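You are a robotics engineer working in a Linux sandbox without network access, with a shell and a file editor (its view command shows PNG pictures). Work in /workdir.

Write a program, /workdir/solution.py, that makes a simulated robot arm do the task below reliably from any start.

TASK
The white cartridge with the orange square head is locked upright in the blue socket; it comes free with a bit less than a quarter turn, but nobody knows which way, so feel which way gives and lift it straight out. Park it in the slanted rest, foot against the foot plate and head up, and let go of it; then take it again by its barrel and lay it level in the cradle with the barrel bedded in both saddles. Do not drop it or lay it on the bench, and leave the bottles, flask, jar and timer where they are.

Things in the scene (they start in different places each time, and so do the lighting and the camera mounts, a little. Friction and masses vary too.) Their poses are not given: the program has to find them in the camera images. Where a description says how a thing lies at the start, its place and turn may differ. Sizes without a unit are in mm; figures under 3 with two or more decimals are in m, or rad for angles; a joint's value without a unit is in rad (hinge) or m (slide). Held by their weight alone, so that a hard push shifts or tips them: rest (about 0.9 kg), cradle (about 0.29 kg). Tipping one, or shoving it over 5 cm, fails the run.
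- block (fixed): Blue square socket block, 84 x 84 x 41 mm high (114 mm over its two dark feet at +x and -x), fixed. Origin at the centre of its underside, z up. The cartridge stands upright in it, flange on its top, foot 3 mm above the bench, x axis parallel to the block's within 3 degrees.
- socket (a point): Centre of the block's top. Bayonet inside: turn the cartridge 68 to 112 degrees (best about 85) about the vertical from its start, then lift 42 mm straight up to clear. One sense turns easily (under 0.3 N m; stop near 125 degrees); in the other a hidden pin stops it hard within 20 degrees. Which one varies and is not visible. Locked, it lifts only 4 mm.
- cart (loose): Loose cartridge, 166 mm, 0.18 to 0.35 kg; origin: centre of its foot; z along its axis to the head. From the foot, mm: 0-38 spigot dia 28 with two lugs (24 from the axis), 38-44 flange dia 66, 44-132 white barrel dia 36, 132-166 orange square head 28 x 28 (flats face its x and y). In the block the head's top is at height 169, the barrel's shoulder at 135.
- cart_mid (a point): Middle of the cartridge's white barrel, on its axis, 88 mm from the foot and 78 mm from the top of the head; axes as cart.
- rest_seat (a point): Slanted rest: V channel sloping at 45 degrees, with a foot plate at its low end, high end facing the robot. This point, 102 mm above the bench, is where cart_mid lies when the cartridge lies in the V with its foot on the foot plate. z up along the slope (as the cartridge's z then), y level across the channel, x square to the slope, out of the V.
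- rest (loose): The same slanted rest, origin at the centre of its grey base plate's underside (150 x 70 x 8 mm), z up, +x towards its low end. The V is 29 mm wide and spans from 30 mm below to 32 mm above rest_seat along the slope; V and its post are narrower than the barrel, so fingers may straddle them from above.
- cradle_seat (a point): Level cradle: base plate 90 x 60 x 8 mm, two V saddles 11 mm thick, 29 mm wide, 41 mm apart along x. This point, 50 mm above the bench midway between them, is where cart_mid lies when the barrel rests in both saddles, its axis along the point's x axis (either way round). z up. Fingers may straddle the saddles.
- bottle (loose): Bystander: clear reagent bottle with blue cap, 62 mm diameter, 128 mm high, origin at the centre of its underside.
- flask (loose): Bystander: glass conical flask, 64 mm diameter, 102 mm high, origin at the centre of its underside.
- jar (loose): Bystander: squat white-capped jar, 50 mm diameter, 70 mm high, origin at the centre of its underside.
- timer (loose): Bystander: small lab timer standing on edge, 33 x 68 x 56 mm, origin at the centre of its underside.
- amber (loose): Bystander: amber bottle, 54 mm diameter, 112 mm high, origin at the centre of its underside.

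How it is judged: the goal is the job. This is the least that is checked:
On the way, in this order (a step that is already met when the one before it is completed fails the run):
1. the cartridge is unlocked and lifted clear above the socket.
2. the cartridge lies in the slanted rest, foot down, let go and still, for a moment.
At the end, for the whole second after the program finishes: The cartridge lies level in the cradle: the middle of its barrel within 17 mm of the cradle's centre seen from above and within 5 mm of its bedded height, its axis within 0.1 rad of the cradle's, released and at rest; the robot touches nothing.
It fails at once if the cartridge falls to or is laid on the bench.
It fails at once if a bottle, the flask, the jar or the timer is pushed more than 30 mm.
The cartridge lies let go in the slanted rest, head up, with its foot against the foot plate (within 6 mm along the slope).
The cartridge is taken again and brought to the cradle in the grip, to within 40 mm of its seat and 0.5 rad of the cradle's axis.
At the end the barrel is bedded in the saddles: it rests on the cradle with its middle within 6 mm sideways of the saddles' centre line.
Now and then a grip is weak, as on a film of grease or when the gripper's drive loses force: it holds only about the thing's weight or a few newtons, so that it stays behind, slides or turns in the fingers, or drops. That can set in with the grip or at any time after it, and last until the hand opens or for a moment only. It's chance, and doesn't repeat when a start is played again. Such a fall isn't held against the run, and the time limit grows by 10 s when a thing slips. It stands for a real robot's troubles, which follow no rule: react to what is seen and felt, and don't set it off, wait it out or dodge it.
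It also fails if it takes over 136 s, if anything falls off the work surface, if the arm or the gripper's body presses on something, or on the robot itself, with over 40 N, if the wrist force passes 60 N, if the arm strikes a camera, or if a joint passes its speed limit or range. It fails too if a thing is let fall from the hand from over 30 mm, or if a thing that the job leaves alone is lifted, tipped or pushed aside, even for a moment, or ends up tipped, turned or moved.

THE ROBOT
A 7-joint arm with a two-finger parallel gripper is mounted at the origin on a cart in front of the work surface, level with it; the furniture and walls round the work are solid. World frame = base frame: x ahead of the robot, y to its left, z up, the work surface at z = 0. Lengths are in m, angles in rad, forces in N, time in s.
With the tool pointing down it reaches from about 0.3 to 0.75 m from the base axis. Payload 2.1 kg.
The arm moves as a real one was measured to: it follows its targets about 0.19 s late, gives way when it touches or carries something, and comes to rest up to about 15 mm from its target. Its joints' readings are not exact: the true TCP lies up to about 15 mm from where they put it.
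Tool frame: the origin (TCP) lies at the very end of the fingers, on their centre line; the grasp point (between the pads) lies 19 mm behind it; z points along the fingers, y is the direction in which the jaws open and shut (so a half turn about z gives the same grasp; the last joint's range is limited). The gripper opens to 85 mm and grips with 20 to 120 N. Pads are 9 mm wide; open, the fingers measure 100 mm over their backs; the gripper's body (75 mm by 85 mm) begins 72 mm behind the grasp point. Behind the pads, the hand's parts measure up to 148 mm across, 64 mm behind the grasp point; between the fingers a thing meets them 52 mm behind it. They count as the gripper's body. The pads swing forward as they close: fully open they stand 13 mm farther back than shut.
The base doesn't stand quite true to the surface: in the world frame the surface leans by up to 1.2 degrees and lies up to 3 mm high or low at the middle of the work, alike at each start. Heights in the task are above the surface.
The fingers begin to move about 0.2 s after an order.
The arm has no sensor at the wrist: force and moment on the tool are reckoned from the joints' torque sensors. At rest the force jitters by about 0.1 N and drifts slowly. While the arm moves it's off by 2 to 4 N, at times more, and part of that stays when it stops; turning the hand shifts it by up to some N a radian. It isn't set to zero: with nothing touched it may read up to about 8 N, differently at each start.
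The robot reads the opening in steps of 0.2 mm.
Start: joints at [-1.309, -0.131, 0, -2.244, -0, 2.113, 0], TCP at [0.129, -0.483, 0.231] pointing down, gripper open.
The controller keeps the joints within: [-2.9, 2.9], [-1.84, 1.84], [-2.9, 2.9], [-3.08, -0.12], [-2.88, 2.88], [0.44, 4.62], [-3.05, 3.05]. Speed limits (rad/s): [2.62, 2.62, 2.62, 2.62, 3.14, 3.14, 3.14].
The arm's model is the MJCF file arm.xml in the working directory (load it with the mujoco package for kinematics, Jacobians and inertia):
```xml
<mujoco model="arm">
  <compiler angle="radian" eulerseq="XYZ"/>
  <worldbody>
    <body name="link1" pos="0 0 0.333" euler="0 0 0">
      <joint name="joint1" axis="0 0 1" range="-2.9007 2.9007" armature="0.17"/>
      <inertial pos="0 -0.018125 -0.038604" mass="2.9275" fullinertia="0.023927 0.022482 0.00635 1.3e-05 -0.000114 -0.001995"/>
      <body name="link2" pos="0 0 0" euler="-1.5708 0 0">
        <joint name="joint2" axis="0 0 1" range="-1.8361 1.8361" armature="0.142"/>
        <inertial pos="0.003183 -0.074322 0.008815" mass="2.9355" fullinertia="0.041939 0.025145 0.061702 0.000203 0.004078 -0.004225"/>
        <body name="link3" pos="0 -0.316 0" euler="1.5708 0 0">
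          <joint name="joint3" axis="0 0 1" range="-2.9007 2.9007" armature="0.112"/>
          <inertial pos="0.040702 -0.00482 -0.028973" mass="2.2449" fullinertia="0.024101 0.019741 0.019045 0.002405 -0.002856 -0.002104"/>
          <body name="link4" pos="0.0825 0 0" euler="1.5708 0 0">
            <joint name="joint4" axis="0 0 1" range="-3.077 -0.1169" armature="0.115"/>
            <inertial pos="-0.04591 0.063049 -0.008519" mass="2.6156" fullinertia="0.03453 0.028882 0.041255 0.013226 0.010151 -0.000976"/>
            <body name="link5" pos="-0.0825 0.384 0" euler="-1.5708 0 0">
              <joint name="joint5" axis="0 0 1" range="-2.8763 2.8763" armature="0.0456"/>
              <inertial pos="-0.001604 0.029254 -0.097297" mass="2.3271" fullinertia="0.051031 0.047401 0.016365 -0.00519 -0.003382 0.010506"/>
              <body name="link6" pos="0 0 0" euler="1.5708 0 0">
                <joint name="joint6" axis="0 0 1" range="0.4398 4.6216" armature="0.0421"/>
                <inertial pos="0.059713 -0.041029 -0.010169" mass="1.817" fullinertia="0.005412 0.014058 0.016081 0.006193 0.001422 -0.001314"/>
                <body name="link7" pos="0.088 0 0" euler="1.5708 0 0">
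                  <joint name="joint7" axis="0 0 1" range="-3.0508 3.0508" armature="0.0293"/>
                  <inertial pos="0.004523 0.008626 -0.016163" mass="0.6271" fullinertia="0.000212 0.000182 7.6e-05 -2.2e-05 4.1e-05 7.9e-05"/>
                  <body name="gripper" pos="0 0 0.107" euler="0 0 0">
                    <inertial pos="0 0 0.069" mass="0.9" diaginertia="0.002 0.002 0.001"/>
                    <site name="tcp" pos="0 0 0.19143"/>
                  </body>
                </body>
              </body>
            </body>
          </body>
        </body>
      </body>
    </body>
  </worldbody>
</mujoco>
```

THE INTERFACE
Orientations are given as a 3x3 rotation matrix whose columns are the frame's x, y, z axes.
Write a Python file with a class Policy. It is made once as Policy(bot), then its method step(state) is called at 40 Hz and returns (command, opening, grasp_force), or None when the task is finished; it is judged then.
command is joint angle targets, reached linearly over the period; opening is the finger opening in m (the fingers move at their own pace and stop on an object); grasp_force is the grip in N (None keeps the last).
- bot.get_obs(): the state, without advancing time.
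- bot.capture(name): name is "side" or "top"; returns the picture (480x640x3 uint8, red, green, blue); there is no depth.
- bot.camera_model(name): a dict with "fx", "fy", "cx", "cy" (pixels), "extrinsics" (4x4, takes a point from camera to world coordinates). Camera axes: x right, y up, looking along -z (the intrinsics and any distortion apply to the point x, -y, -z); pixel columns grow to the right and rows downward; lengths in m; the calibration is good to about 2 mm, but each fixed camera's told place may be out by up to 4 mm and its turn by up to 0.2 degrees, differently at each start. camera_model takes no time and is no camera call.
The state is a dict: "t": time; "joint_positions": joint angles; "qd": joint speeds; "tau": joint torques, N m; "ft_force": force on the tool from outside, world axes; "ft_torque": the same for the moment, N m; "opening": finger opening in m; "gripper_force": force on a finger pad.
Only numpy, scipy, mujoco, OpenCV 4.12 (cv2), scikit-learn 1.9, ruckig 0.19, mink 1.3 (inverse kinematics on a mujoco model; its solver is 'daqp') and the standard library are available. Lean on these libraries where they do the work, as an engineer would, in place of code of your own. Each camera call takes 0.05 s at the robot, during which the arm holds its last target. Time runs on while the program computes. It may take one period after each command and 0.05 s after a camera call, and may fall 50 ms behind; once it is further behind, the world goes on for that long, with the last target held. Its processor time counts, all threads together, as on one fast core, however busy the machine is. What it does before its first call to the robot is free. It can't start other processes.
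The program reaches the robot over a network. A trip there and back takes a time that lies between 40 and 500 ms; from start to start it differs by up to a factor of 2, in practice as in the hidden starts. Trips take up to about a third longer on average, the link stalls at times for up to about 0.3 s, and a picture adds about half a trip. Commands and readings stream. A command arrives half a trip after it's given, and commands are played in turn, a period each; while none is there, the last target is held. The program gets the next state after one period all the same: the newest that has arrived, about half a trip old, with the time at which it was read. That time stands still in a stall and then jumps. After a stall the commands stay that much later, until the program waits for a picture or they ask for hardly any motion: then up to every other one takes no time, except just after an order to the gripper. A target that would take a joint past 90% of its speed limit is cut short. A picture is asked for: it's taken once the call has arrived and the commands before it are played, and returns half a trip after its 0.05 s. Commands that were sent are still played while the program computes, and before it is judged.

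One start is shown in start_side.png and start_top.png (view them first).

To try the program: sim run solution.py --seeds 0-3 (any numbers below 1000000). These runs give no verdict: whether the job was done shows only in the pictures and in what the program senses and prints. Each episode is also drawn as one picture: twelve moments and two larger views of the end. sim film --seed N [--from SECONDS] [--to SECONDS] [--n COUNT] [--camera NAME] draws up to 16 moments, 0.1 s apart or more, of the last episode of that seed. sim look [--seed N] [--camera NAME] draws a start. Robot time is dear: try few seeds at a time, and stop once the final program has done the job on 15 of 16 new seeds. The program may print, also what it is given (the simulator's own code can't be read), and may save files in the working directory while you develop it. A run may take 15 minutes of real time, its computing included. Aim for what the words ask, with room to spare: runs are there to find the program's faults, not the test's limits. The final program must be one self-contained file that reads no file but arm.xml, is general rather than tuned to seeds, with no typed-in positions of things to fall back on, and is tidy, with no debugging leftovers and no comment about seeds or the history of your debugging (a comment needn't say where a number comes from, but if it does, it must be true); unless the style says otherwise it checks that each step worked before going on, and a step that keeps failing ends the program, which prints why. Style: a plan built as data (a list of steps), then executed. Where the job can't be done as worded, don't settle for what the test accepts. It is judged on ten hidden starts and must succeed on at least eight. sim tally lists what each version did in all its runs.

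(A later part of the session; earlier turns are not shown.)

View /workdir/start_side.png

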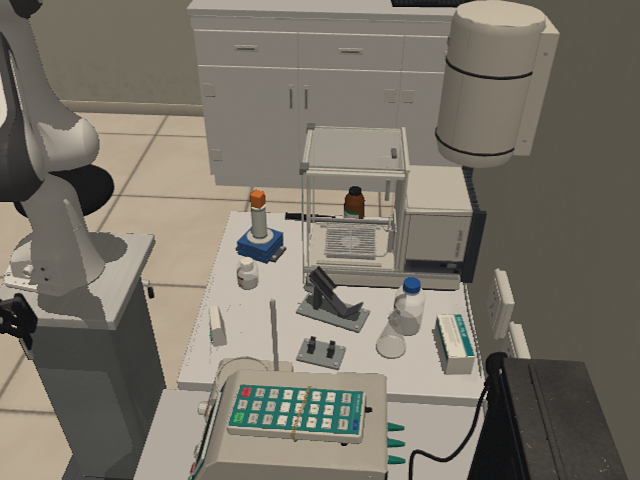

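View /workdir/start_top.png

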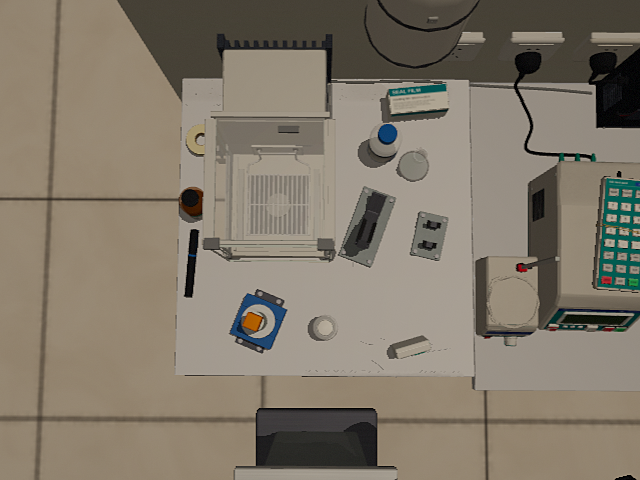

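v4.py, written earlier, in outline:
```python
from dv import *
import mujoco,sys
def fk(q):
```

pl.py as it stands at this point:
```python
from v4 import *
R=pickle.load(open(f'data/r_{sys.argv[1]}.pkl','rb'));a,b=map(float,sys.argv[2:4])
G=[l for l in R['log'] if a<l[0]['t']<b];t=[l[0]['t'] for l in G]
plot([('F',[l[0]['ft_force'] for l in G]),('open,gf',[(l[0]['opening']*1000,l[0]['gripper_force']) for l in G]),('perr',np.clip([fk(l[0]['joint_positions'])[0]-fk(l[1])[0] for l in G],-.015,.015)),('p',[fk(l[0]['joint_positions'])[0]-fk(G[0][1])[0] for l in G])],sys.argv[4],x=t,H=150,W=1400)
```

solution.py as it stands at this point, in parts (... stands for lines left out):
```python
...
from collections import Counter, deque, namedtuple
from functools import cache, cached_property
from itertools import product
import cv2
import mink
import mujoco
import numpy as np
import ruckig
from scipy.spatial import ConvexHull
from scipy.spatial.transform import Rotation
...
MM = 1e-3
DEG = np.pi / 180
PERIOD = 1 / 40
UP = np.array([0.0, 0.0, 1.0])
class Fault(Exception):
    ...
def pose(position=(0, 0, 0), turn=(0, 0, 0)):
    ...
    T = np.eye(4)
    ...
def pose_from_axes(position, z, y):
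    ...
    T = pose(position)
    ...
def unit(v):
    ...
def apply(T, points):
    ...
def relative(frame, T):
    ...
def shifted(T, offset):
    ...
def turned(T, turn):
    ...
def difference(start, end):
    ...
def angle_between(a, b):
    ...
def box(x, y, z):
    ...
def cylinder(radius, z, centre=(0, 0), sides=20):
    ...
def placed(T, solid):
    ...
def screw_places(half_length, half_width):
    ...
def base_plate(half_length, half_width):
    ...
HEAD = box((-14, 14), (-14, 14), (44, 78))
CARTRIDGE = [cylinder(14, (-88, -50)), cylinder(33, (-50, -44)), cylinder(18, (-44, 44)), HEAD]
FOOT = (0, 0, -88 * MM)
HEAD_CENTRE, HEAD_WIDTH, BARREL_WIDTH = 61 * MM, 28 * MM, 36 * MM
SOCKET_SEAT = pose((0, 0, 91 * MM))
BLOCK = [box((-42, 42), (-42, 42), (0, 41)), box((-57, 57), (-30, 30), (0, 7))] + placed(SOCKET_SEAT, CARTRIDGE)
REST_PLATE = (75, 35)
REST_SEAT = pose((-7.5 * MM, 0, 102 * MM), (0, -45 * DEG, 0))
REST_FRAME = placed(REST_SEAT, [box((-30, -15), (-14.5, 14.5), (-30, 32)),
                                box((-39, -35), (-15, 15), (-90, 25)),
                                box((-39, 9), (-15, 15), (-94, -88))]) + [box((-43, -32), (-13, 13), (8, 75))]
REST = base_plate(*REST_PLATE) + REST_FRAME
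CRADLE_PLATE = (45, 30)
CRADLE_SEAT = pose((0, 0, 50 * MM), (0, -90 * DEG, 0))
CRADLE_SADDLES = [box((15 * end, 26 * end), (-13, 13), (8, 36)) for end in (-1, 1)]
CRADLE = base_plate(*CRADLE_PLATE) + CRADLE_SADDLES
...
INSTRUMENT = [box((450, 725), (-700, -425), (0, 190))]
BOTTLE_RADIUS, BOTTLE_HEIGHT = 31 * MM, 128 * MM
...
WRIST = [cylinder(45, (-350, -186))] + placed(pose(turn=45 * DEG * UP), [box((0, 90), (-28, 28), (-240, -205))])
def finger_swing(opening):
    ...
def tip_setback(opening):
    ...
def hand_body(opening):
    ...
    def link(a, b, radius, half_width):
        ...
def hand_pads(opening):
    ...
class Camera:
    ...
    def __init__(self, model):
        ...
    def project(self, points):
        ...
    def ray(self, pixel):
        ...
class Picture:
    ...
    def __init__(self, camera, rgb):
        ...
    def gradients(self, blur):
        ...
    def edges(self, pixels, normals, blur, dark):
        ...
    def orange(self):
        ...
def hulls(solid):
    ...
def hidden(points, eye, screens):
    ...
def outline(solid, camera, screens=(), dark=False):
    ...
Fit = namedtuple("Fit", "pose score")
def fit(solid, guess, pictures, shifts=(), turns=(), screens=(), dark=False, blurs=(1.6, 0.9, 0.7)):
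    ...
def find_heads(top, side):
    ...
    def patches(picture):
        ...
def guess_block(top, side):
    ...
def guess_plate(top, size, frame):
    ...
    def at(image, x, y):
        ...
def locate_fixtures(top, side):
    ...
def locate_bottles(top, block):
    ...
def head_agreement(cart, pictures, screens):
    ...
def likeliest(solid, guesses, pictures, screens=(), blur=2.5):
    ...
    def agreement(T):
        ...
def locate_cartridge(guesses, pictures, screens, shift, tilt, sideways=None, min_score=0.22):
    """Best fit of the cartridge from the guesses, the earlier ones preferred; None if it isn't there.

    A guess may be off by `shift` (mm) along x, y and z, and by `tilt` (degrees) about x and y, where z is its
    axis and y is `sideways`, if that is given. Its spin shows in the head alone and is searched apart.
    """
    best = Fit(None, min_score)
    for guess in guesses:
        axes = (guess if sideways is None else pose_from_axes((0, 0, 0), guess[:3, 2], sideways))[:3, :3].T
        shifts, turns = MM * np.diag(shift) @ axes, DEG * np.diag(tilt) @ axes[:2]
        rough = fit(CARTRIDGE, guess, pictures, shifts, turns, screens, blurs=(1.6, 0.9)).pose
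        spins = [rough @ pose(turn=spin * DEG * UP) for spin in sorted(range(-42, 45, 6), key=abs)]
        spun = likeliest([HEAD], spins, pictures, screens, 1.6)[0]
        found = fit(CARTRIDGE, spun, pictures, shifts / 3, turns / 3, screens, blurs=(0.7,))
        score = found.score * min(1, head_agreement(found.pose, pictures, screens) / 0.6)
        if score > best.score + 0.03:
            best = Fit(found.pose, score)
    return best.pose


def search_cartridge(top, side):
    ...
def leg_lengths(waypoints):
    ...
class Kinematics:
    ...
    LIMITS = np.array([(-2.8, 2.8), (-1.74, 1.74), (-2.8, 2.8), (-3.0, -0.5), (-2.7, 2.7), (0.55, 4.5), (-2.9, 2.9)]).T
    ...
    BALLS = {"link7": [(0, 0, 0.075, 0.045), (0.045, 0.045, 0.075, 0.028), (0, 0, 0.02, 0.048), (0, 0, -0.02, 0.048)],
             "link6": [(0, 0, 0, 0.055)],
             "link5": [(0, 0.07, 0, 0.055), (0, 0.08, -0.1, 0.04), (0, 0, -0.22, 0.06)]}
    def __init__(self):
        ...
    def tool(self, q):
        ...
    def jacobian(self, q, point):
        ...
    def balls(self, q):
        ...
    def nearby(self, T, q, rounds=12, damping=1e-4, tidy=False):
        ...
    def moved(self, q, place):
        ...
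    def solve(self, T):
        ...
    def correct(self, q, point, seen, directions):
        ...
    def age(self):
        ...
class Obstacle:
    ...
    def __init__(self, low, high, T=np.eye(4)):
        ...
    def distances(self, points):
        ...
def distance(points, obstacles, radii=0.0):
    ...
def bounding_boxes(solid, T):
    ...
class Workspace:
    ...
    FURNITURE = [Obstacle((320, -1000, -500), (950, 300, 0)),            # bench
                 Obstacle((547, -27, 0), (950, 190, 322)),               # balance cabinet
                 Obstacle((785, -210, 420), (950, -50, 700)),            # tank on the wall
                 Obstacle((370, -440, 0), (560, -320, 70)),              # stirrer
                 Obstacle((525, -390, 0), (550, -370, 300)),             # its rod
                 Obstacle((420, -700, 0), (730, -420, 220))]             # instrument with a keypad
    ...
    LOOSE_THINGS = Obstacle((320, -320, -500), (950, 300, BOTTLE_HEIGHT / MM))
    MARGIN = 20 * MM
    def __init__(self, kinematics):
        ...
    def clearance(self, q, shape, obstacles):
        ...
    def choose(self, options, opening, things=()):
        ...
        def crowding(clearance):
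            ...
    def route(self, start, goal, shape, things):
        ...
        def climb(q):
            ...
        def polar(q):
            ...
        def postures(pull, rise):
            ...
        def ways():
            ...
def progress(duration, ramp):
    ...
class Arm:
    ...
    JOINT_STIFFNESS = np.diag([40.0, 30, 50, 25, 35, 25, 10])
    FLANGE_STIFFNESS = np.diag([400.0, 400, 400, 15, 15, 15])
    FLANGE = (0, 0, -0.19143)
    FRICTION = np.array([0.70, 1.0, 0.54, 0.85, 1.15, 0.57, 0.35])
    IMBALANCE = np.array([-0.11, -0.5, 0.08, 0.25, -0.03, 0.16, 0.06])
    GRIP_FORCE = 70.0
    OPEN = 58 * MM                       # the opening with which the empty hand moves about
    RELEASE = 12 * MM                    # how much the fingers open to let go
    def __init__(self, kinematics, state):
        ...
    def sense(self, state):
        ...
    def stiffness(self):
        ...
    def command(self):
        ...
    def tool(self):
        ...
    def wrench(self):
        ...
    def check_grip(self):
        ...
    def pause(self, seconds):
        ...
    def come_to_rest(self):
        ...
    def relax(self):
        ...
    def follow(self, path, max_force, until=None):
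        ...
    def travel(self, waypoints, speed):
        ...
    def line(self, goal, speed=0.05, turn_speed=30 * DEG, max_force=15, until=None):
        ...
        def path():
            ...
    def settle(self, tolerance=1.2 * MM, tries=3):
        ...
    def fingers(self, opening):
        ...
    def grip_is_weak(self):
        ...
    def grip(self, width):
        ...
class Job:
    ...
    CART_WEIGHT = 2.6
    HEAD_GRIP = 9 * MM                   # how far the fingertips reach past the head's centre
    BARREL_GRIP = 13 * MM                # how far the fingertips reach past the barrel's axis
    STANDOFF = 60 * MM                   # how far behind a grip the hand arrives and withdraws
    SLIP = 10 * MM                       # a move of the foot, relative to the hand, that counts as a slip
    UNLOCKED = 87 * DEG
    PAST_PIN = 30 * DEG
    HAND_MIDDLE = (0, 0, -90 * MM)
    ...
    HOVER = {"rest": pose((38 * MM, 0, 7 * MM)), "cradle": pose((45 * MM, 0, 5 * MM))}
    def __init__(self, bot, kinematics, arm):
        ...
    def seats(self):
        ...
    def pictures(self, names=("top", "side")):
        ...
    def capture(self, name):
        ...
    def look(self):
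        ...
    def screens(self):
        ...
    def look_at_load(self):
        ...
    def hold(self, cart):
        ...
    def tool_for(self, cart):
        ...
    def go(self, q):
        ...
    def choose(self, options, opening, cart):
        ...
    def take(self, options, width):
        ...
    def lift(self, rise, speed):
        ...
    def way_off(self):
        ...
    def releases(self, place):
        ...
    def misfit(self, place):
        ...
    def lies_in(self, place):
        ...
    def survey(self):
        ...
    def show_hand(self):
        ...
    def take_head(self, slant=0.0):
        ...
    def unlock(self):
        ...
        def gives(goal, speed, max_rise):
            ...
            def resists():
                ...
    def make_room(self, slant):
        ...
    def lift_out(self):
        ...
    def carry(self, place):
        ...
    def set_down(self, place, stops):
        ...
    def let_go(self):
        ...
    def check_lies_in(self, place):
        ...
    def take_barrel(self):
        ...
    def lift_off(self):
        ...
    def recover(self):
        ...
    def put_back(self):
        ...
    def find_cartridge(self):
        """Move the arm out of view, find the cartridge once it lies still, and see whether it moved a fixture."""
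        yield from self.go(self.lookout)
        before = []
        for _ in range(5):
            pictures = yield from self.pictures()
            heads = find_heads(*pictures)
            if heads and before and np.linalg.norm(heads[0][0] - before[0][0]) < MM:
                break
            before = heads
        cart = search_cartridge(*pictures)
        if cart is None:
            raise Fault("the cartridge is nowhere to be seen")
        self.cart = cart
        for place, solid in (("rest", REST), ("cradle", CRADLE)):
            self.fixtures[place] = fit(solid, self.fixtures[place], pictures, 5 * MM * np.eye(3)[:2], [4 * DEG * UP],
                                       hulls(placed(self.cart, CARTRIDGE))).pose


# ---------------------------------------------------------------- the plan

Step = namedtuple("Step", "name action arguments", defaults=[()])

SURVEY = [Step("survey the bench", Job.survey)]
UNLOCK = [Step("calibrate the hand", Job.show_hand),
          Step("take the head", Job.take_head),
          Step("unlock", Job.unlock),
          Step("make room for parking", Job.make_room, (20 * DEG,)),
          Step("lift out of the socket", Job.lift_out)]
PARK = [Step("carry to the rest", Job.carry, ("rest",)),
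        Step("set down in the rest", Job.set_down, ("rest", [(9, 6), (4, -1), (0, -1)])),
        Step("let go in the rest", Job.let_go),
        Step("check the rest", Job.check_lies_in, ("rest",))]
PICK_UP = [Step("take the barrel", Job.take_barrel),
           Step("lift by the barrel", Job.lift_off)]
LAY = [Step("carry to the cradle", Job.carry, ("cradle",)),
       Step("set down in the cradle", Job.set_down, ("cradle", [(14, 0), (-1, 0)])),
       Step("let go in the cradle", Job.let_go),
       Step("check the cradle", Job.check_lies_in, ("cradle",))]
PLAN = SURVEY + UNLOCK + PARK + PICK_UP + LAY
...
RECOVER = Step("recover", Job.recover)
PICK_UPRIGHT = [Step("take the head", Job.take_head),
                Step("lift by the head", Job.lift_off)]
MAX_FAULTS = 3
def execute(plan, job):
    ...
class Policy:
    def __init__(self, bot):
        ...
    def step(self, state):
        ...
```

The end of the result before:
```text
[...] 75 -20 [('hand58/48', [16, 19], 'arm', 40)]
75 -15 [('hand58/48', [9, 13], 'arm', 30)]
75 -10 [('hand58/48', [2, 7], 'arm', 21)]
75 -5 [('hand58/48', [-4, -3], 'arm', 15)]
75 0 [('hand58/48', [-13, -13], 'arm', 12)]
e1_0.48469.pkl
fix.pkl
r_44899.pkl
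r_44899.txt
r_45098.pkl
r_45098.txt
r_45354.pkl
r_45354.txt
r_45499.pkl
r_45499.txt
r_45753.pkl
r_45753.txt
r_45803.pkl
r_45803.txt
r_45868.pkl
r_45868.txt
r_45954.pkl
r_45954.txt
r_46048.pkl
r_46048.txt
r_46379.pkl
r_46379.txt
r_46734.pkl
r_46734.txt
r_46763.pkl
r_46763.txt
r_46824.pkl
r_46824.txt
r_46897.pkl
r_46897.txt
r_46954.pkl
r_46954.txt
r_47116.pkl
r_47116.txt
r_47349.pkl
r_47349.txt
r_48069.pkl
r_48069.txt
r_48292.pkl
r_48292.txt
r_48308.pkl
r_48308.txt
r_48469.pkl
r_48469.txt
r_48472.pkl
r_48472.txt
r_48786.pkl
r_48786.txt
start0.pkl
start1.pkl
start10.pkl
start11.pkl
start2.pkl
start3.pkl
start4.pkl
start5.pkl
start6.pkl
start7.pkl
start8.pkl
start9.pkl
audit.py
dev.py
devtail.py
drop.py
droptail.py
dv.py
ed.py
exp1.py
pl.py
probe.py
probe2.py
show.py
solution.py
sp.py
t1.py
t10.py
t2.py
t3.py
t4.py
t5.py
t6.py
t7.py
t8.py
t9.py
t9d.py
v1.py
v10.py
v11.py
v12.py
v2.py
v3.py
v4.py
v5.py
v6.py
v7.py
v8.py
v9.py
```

```bash
cd /workdir; export OMP_NUM_THREADS=1; cat > t11.py <<'E'
from v4 import *
import glob
exec(open('solution.py').read().replace("            best = Fit(found.pose, score)\n    return best.pose","            best = Fit(found.pose, score)\n    return best"));np.set_printoptions(precision=2,linewidth=200,suppress=True)
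def cam(d):
    c=Camera.__new__(Camera);c.__dict__.update(d);return c
for f in sorted(glob.glob('data/r_*.pkl'))[int(sys.argv[1])::4]:
    R=pickle.load(open(f,'rb'));S=R['steps']
    if 'seats' not in R: continue
    name=lambda t:[n for a,n in S if a<t][-1]
    G=R['log'];T_=np.array([l[0]['t'] for l in G]);F=np.array([l[0]['ft_force'][2] for l in G]);ld=[]
    for (a,n),(b,_) in zip(S,S[1:]):
        if n=='lift by the barrel': ld.append(F[(T_>a-1.2)&(T_<a-.8)].mean()-np.convolve(F[(T_>a)&(T_<b)],np.ones(3)/3,'valid').min())
    print(f,'load',np.array(ld))
    for t,g,T,P,scr,a in R['fits']:
        n=name(t)
        if not n.startswith('check'):continue
        P=[Picture(cam(c),r) for c,r in P];seat=R['seats'][n.split()[-1]]
        fr=locate_cartridge(g,P,scr,(3,3,4),(2,2));L=lambda s:locate_cartridge([s],P,scr,(.6,.6,4),(.4,.4),min_score=0)
        if fr.pose is None: continue
        b=L(seat);m=lambda T:np.r_[relative(seat,T)[:3,3]/MM,angle_between(seat[:3,2],T[:3,2])/DEG].round(1)
        neg=[fr.score-L(seat@d).score for d in(pose((.007,0,0)),pose((-.007,0,0)),pose((0,.007,0)),pose(turn=(.11,0,0)),pose(turn=(0,.11,0)),pose(turn=(0,-.11,0)))]
        print('  ',n[10:].ljust(6),'free %.2f gap %.2f'%(fr.score,fr.score-b.score),m(fr.pose),m(b.pose),np.array(neg))
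E
for k in 0 1 2 3; do python t11.py $k > o9$k 2>&1 & done; wait; cat o9?
```

```bash
cd /workdir; sed -n 1,60p data/r_45354.txt | cut -c1-150; python pl.py 45354 12 45 pics/a.png
```

View /workdir/pics/a.png

```text
data/r_44899.pkl load [3.61]
   rest   free 0.44 gap 0.00 [ 0.3  0.8 -0.7  0.1] [ 0.2  0.3 -0.6  0.1] [0.11 0.14 0.08 0.1  0.09 0.1 ]
   cradle free 0.42 gap 0.00 [0.2 0.2 2.  1. ] [-0.1  0.2  1.8  0.4] [0.08 0.07 0.11 0.1  0.07 0.05]
data/r_45753.pkl load []
data/r_46048.pkl load []
data/r_46824.pkl load [12.28]
   rest   free 0.54 gap 0.02 [ 0.7  2.  -0.   1.1] [ 0.6  1.1 -0.   0.2] [0.07 0.2  0.07 0.11 0.09 0.11]
   cradle free 0.46 gap 0.05 [ 2.4  3.8 -0.4  1.3] [ 0.1  0.6 -0.4  0.4] [-0.    0.08  0.02  0.07  0.05  0.07]
data/r_47349.pkl load [6.71 3.79]
   rest   free 0.50 gap 0.02 [ 0.8 -2.5  1.   0.4] [ 0.1 -0.5  0.2  0.3] [0.1  0.13 0.21 0.11 0.09 0.14]
   cradle free 0.47 gap -0.00 [4.6 1.4 1.9 2.6] [0.5 0.  1.3 0.1] [0.01 0.06 0.05 0.07 0.03 0.02]
   cradle free 0.42 gap -0.03 [4.3 0.4 4.3 5.3] [-0.1 -0.9  1.5  0.3] [-0.    0.03  0.04  0.07  0.04  0.  ]
data/r_48469.pkl load [3.32]
   rest   free 0.54 gap 0.00 [ 1.3  0.4 -0.1  1.1] [ 0.6  0.4 -0.4  0.2] [0.06 0.14 0.05 0.11 0.07 0.1 ]
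   cradle free 0.48 gap 0.02 [-1.4  3.3  1.7  0.1] [ 0.8  0.5 -0.   0.1] [0.05 0.1  0.06 0.1  0.09 0.05]
data/r_45098.pkl load [4.66]
   rest   free 0.47 gap 0.01 [ 0.3  2.3 -0.8  0.7] [0.6 0.6 0.2 0. ] [0.07 0.14 0.05 0.1  0.08 0.11]
   cradle free 0.49 gap -0.00 [1.3 0.7 0.7 1.1] [0.6 0.5 1.4 0.3] [0.02 0.08 0.05 0.11 0.09 0.06]
data/r_45803.pkl load [4.78]
   rest   free 0.54 gap 0.01 [ 0.7  1.  -0.5  0.4] [ 0.4  0.4 -0.3  0.2] [0.06 0.15 0.08 0.11 0.08 0.13]
   cradle free 0.49 gap 0.00 [0.9 0.8 1.  0.9] [0.4 0.5 0.9 0.2] [0.05 0.06 0.13 0.09 0.05 0.05]
data/r_46379.pkl load [3.17]
   rest   free 0.54 gap 0.00 [ 1.6 -0.9  0.8  1. ] [ 0.7 -0.3  0.   0.2] [0.07 0.15 0.07 0.1  0.09 0.11]
   cradle free 0.50 gap 0.01 [-0.3  0.8  1.9  1. ] [0.3 0.  1.7 0.1] [0.07 0.06 0.11 0.12 0.05 0.05]
data/r_46897.pkl load [3.03]
   rest   free 0.54 gap 0.02 [ 2.4 -2.7  1.8  0.4] [ 0.4 -0.4  0.1  0.2] [0.06 0.18 0.13 0.11 0.11 0.13]
   cradle free 0.52 gap 0.04 [ 4.7 -0.6  0.4  1. ] [ 1.4 -0.1 -0.1  0.4] [0.02 0.11 0.07 0.12 0.09 0.09]
data/r_48069.pkl load [2.29]
   rest   free 0.53 gap 0.00 [ 1.3  0.6 -0.2  0.3] [ 0.6  0.6 -0.7  0.1] [0.08 0.17 0.09 0.14 0.1  0.13]
   cradle free 0.49 gap 0.02 [ 0.8 -1.8  2.   1.8] [ 0.2 -0.9  1.9  0.3] [0.1  0.07 0.17 0.11 0.09 0.09]
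data/r_48472.pkl load [4.46]
   rest   free 0.53 gap 0.02 [ 2.8  0.  -0.5  0.5] [ 1.3  0.3 -1.3  0.3] [0.02 0.23 0.1  0.15 0.09 0.16]
   cradle free 0.48 gap -0.01 [-1.8  3.8 -0.9  1.8] [ 0.6  0.2 -1.2  0.3] [0.04 0.1  0.07 0.05 0.08 0.03]
data/r_45354.pkl load [3.05]
   rest   free 0.55 gap 0.01 [0.8 0.1 0.8 0.9] [0.3 0.1 0.7 0.3] [0.09 0.19 0.15 0.18 0.09 0.14]
   cradle free 0.50 gap -0.00 [-0.2  0.9  1.2  1.3] [0.2 0.4 1.5 0.1] [0.08 0.08 0.18 0.12 0.06 0.07]
data/r_45868.pkl load [3.44 3.11]
   rest   free 0.56 gap 0.01 [ 1.2 -0.8  1.   0.8] [ 0.5 -0.3  0.5  0.2] [0.07 0.11 0.08 0.08 0.09 0.14]
   cradle free 0.52 gap 0.00 [-0.3  0.1  0.7  0.5] [-0.2  0.1  0.7  0.2] [0.07 0.06 0.16 0.12 0.07 0.07]
data/r_46734.pkl load [5.22]
   rest   free 0.50 gap 0.01 [ 1.6 -2.6  1.4  0.5] [ 0.2 -1.   0.1  0.2] [0.1  0.13 0.12 0.09 0.12 0.12]
data/r_46954.pkl load [5.49]
   rest   free 0.48 gap 0.01 [ 1.6 -0.2 -0.5  0.9] [ 0.4 -0.1 -1.1  0.4] [0.06 0.11 0.11 0.13 0.07 0.1 ]
   cradle free 0.49 gap 0.00 [-0.2 -0.   0.7  0.8] [0.1 0.  0.6 0.3] [0.07 0.08 0.13 0.12 0.06 0.05]
data/r_48292.pkl load [3.39]
   rest   free 0.54 gap 0.01 [2.3 0.2 0.2 0.8] [ 1.   0.3 -0.4  0.4] [0.05 0.16 0.11 0.19 0.08 0.15]
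   cradle free 0.49 gap 0.02 [-0.7  0.   1.4  2.6] [ 0.1 -0.1  0.3  0.1] [0.09 0.05 0.08 0.05 0.08 0.01]
data/r_48786.pkl load [2.12]
   rest   free 0.46 gap 0.01 [1.  0.5 0.4 1.4] [0.3 0.4 0.3 0.4] [0.05 0.14 0.11 0.13 0.06 0.1 ]
   cradle free 0.45 gap 0.00 [-0.2  0.2  0.4  0.8] [0.1 0.  0.5 0.2] [0.07 0.06 0.13 0.08 0.04 0.02]
data/r_45499.pkl load [3.03]
Traceback (most recent call last):
  File "/workdir/t11.py", line 18, in <module>
    fr=locate_cartridge(g,P,scr,(3,3,4),(2,2));L=lambda s:locate_cartridge([s],P,scr,(.6,.6,4),(.4,.4),min_score=0)
  File "<string>", line 427, in locate_cartridge
  File "<string>", line 277, in fit
  File "<string>", line 257, in outline
  File "<string>", line 232, in hidden
IndexError: index 3 is out of bounds for axis 1 with size 3
```

```text
   0.0 STEP survey the bench
   1.2 STEP calibrate the hand
   1.2    choose 0.11 -0.26 -0.21 -2.78 0.30 3.10 -0.41 z [ 55.2   0.  -83.4] clear 38
   1.2    route len 1.63 clear 30
   6.3    fit hand 1 [-4.   4.2 -0.5] [0. 0. 0.] 0.60
   6.3    fit hand 1 [-0.4 -1.6 -2. ] [0. 0. 0.] 0.64
   6.3 STEP take the head
   6.3    choose 0.29 -0.07 -0.00 -2.41 0.00 2.35 0.56 z [  -0.   -0. -100.] clear 46
   6.3    route len 0.88 clear 30
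   8.9    fit hand 1 [2.  1.1 1.3] [0. 0. 0.] 0.60
  11.4    at rest [-0.4  1.8 -1. ] [-0.1  0.   0.3] W [-0.7  1.1  0.6 -0.1 -0.1  0.1]
  12.3    at rest [ 1.5 -2.7  0.2] [-0.  -0.1 -0.3] W [-0.2  1.7  0.1 -0.2 -0.   0.1]
  12.8    at rest [ 1.3 -2.6  0.3] [-0.  -0.1 -0.3] W [-0.2  1.5  0.3 -0.2 -0.   0.1]
  13.2    at rest [ 0.3 -0.3  0.2] [-0. -0. -0.] W [-0.2  0.9  0.6 -0.1 -0.   0.1]
  14.1    held [ 2.   0.3 52.5] [  -0.2    0.1 -100. ] open 25.5 F 70 twist 0
  14.1 STEP unlock
  18.3    at rest [-1.5 -3.6  0.2] [-0.3  0.2 -0.5] W [ 0.8  0.5  0.8 -0.9  0.3 -0.3]
  18.3 >>> 18.3 s, unlock: bad grip: the fingers are 31 mm apart, not 28 mm
  18.3 STEP recover
  18.8    at rest [-1.5 -3.6  0.2] [-0.3  0.2 -0.5] W [ 0.8  0.6  0.8 -0.9  0.3 -0.3]
  19.4    at rest [ 0.2 -0.6  0. ] [ 0.  -0.  -0.1] W [ 0.6  1.6  0.4 -0.6  0.3 -0.2]
  21.4    route len 1.64 clear 42
  26.7    fit cart 2 [ 1.9 -0.5 -0. ] [-1.2 -1.8  0. ] 0.67
  26.7    fit cart 2 [0.  0.  0.1] [ 0.1 -0.1 -0. ] 0.64
  26.7    fit cart 2 [-2.2 -0.5  0. ] [-1.2  2.1 -0. ] 0.67
  26.7    fit cart 2 [-0.3  0.   0. ] [-0.   0.2 -0. ] 0.64
  26.7    fit cart 2 [-13.6   0.9  -1.3] [ 3.3  7.6 -0.3] 0.43
  26.7    fit cart 2 [0.6 1.5 0. ] [ 0.1  2.  -0.4] 0.41
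  26.7    fit cart 2 [-1.  14.7 -3.3] [15.4  0.9  0.4] 0.51
  26.7    fit cart 2 [0.2 1.3 0.6] [ 0.2  0.4 -0.2] 0.50
  26.7    fit cart 2 [-12.1  11.5  -6.1] [ 9.5 10.3 -1.4] 0.48
  26.7    fit cart 2 [-0.2  0.2  0.2] [ 1.4  1.3 -0.2] 0.48
  26.7    head agreement 1.00
  26.7 STEP calibrate the hand
  26.7    choose 0.10 -0.26 -0.22 -2.77 0.31 3.10 -0.43 z [ 55.2   0.  -83.4] clear 38
  26.7    route len 1.64 clear 26
  31.4    fit hand 1 [-1.4 -1.1 -0. ] [0. 0. 0.] 0.60
  31.4    fit hand 1 [ 0.  -0.7 -1. ] [0. 0. 0.] 0.66
  31.4 STEP take the head
  31.4    choose 0.30 -0.07 0.00 -2.40 -0.03 2.34 0.31 z [  -0.3   -1.9 -100. ] clear 35
  31.4    route len 0.84 clear 27
  34.1    fit hand 1 [0.8 1.4 2.1] [0. 0. 0.] 0.62
  36.6    at rest [ 0.6 -0.9 -0.9] [-0.1 -0.   0. ] W [ 0.7  2.5  1.2 -0.2  0.1 -0. ]
  37.1    at rest [ 0.7 -0.9 -0.9] [-0. -0.  0.] W [ 0.7  2.5  1.3 -0.2  0.1 -0. ]
  37.6    at rest [ 1.  -0.7  0.4] [-0.  -0.1  0. ] W [ 0.4  2.5  0.9 -0.2  0.1 -0. ]
  38.1    at rest [ 0.4 -0.1  0.8] [ 0.  -0.1  0. ] W [ 0.6  2.6  0.8 -0.3  0.1 -0. ]
  39.0    held [ 0.9 -1.1 53.2] [  -0.1   -0.  -100. ] open 25.9 F 69 twist 15
  39.0 STEP unlock
  41.5    at rest [-0.6 -4.1  1.4] [-0.1  0.1 -4. ] W [-0.2  2.5  1.6 -0.2  0.4 -1.6]
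  43.5    at rest [-1.6  0.5  1.2] [0.  0.  0.1] W [ 0.4  2.6  0.9 -0.2  0.2  0. ]
  47.5    at rest [-0.3  1.   1.2] [ 0.  -0.2  0.1] W [-0.7  1.5  2.1  0.1 -0.4  0.2]
  50.2    at rest [ 2.1 -0.7  1.4] [-0.1 -0.3  0.1] W [-0.3  2.4 -0.7 -0.5 -1.   0.2]
  50.2    held [ 0.9 -1.1 53.2] [  -0.1   -0.  -100. ] open 26.3 F 66 twist -87
  50.2 STEP make room for parking
  50.2    held [ 0.9 -1.1 53.2] [  -0.1   -0.  -100. ] open 26.3 F 66 twist -87
  50.2 STEP lift out of the socket
  52.3    fit hand 1 [ 0.4 -0.7 -1.2] [0. 0. 0.] 0.56
  52.3    fit cart 1 [-0.5 -0.   4.7] [-0.   0.1  0. ] 0.58
  52.3    fit cart 1 [-0.   0.   0.1] [-0.  0.  0.] 0.55
  52.3    head agreement 1.00
```

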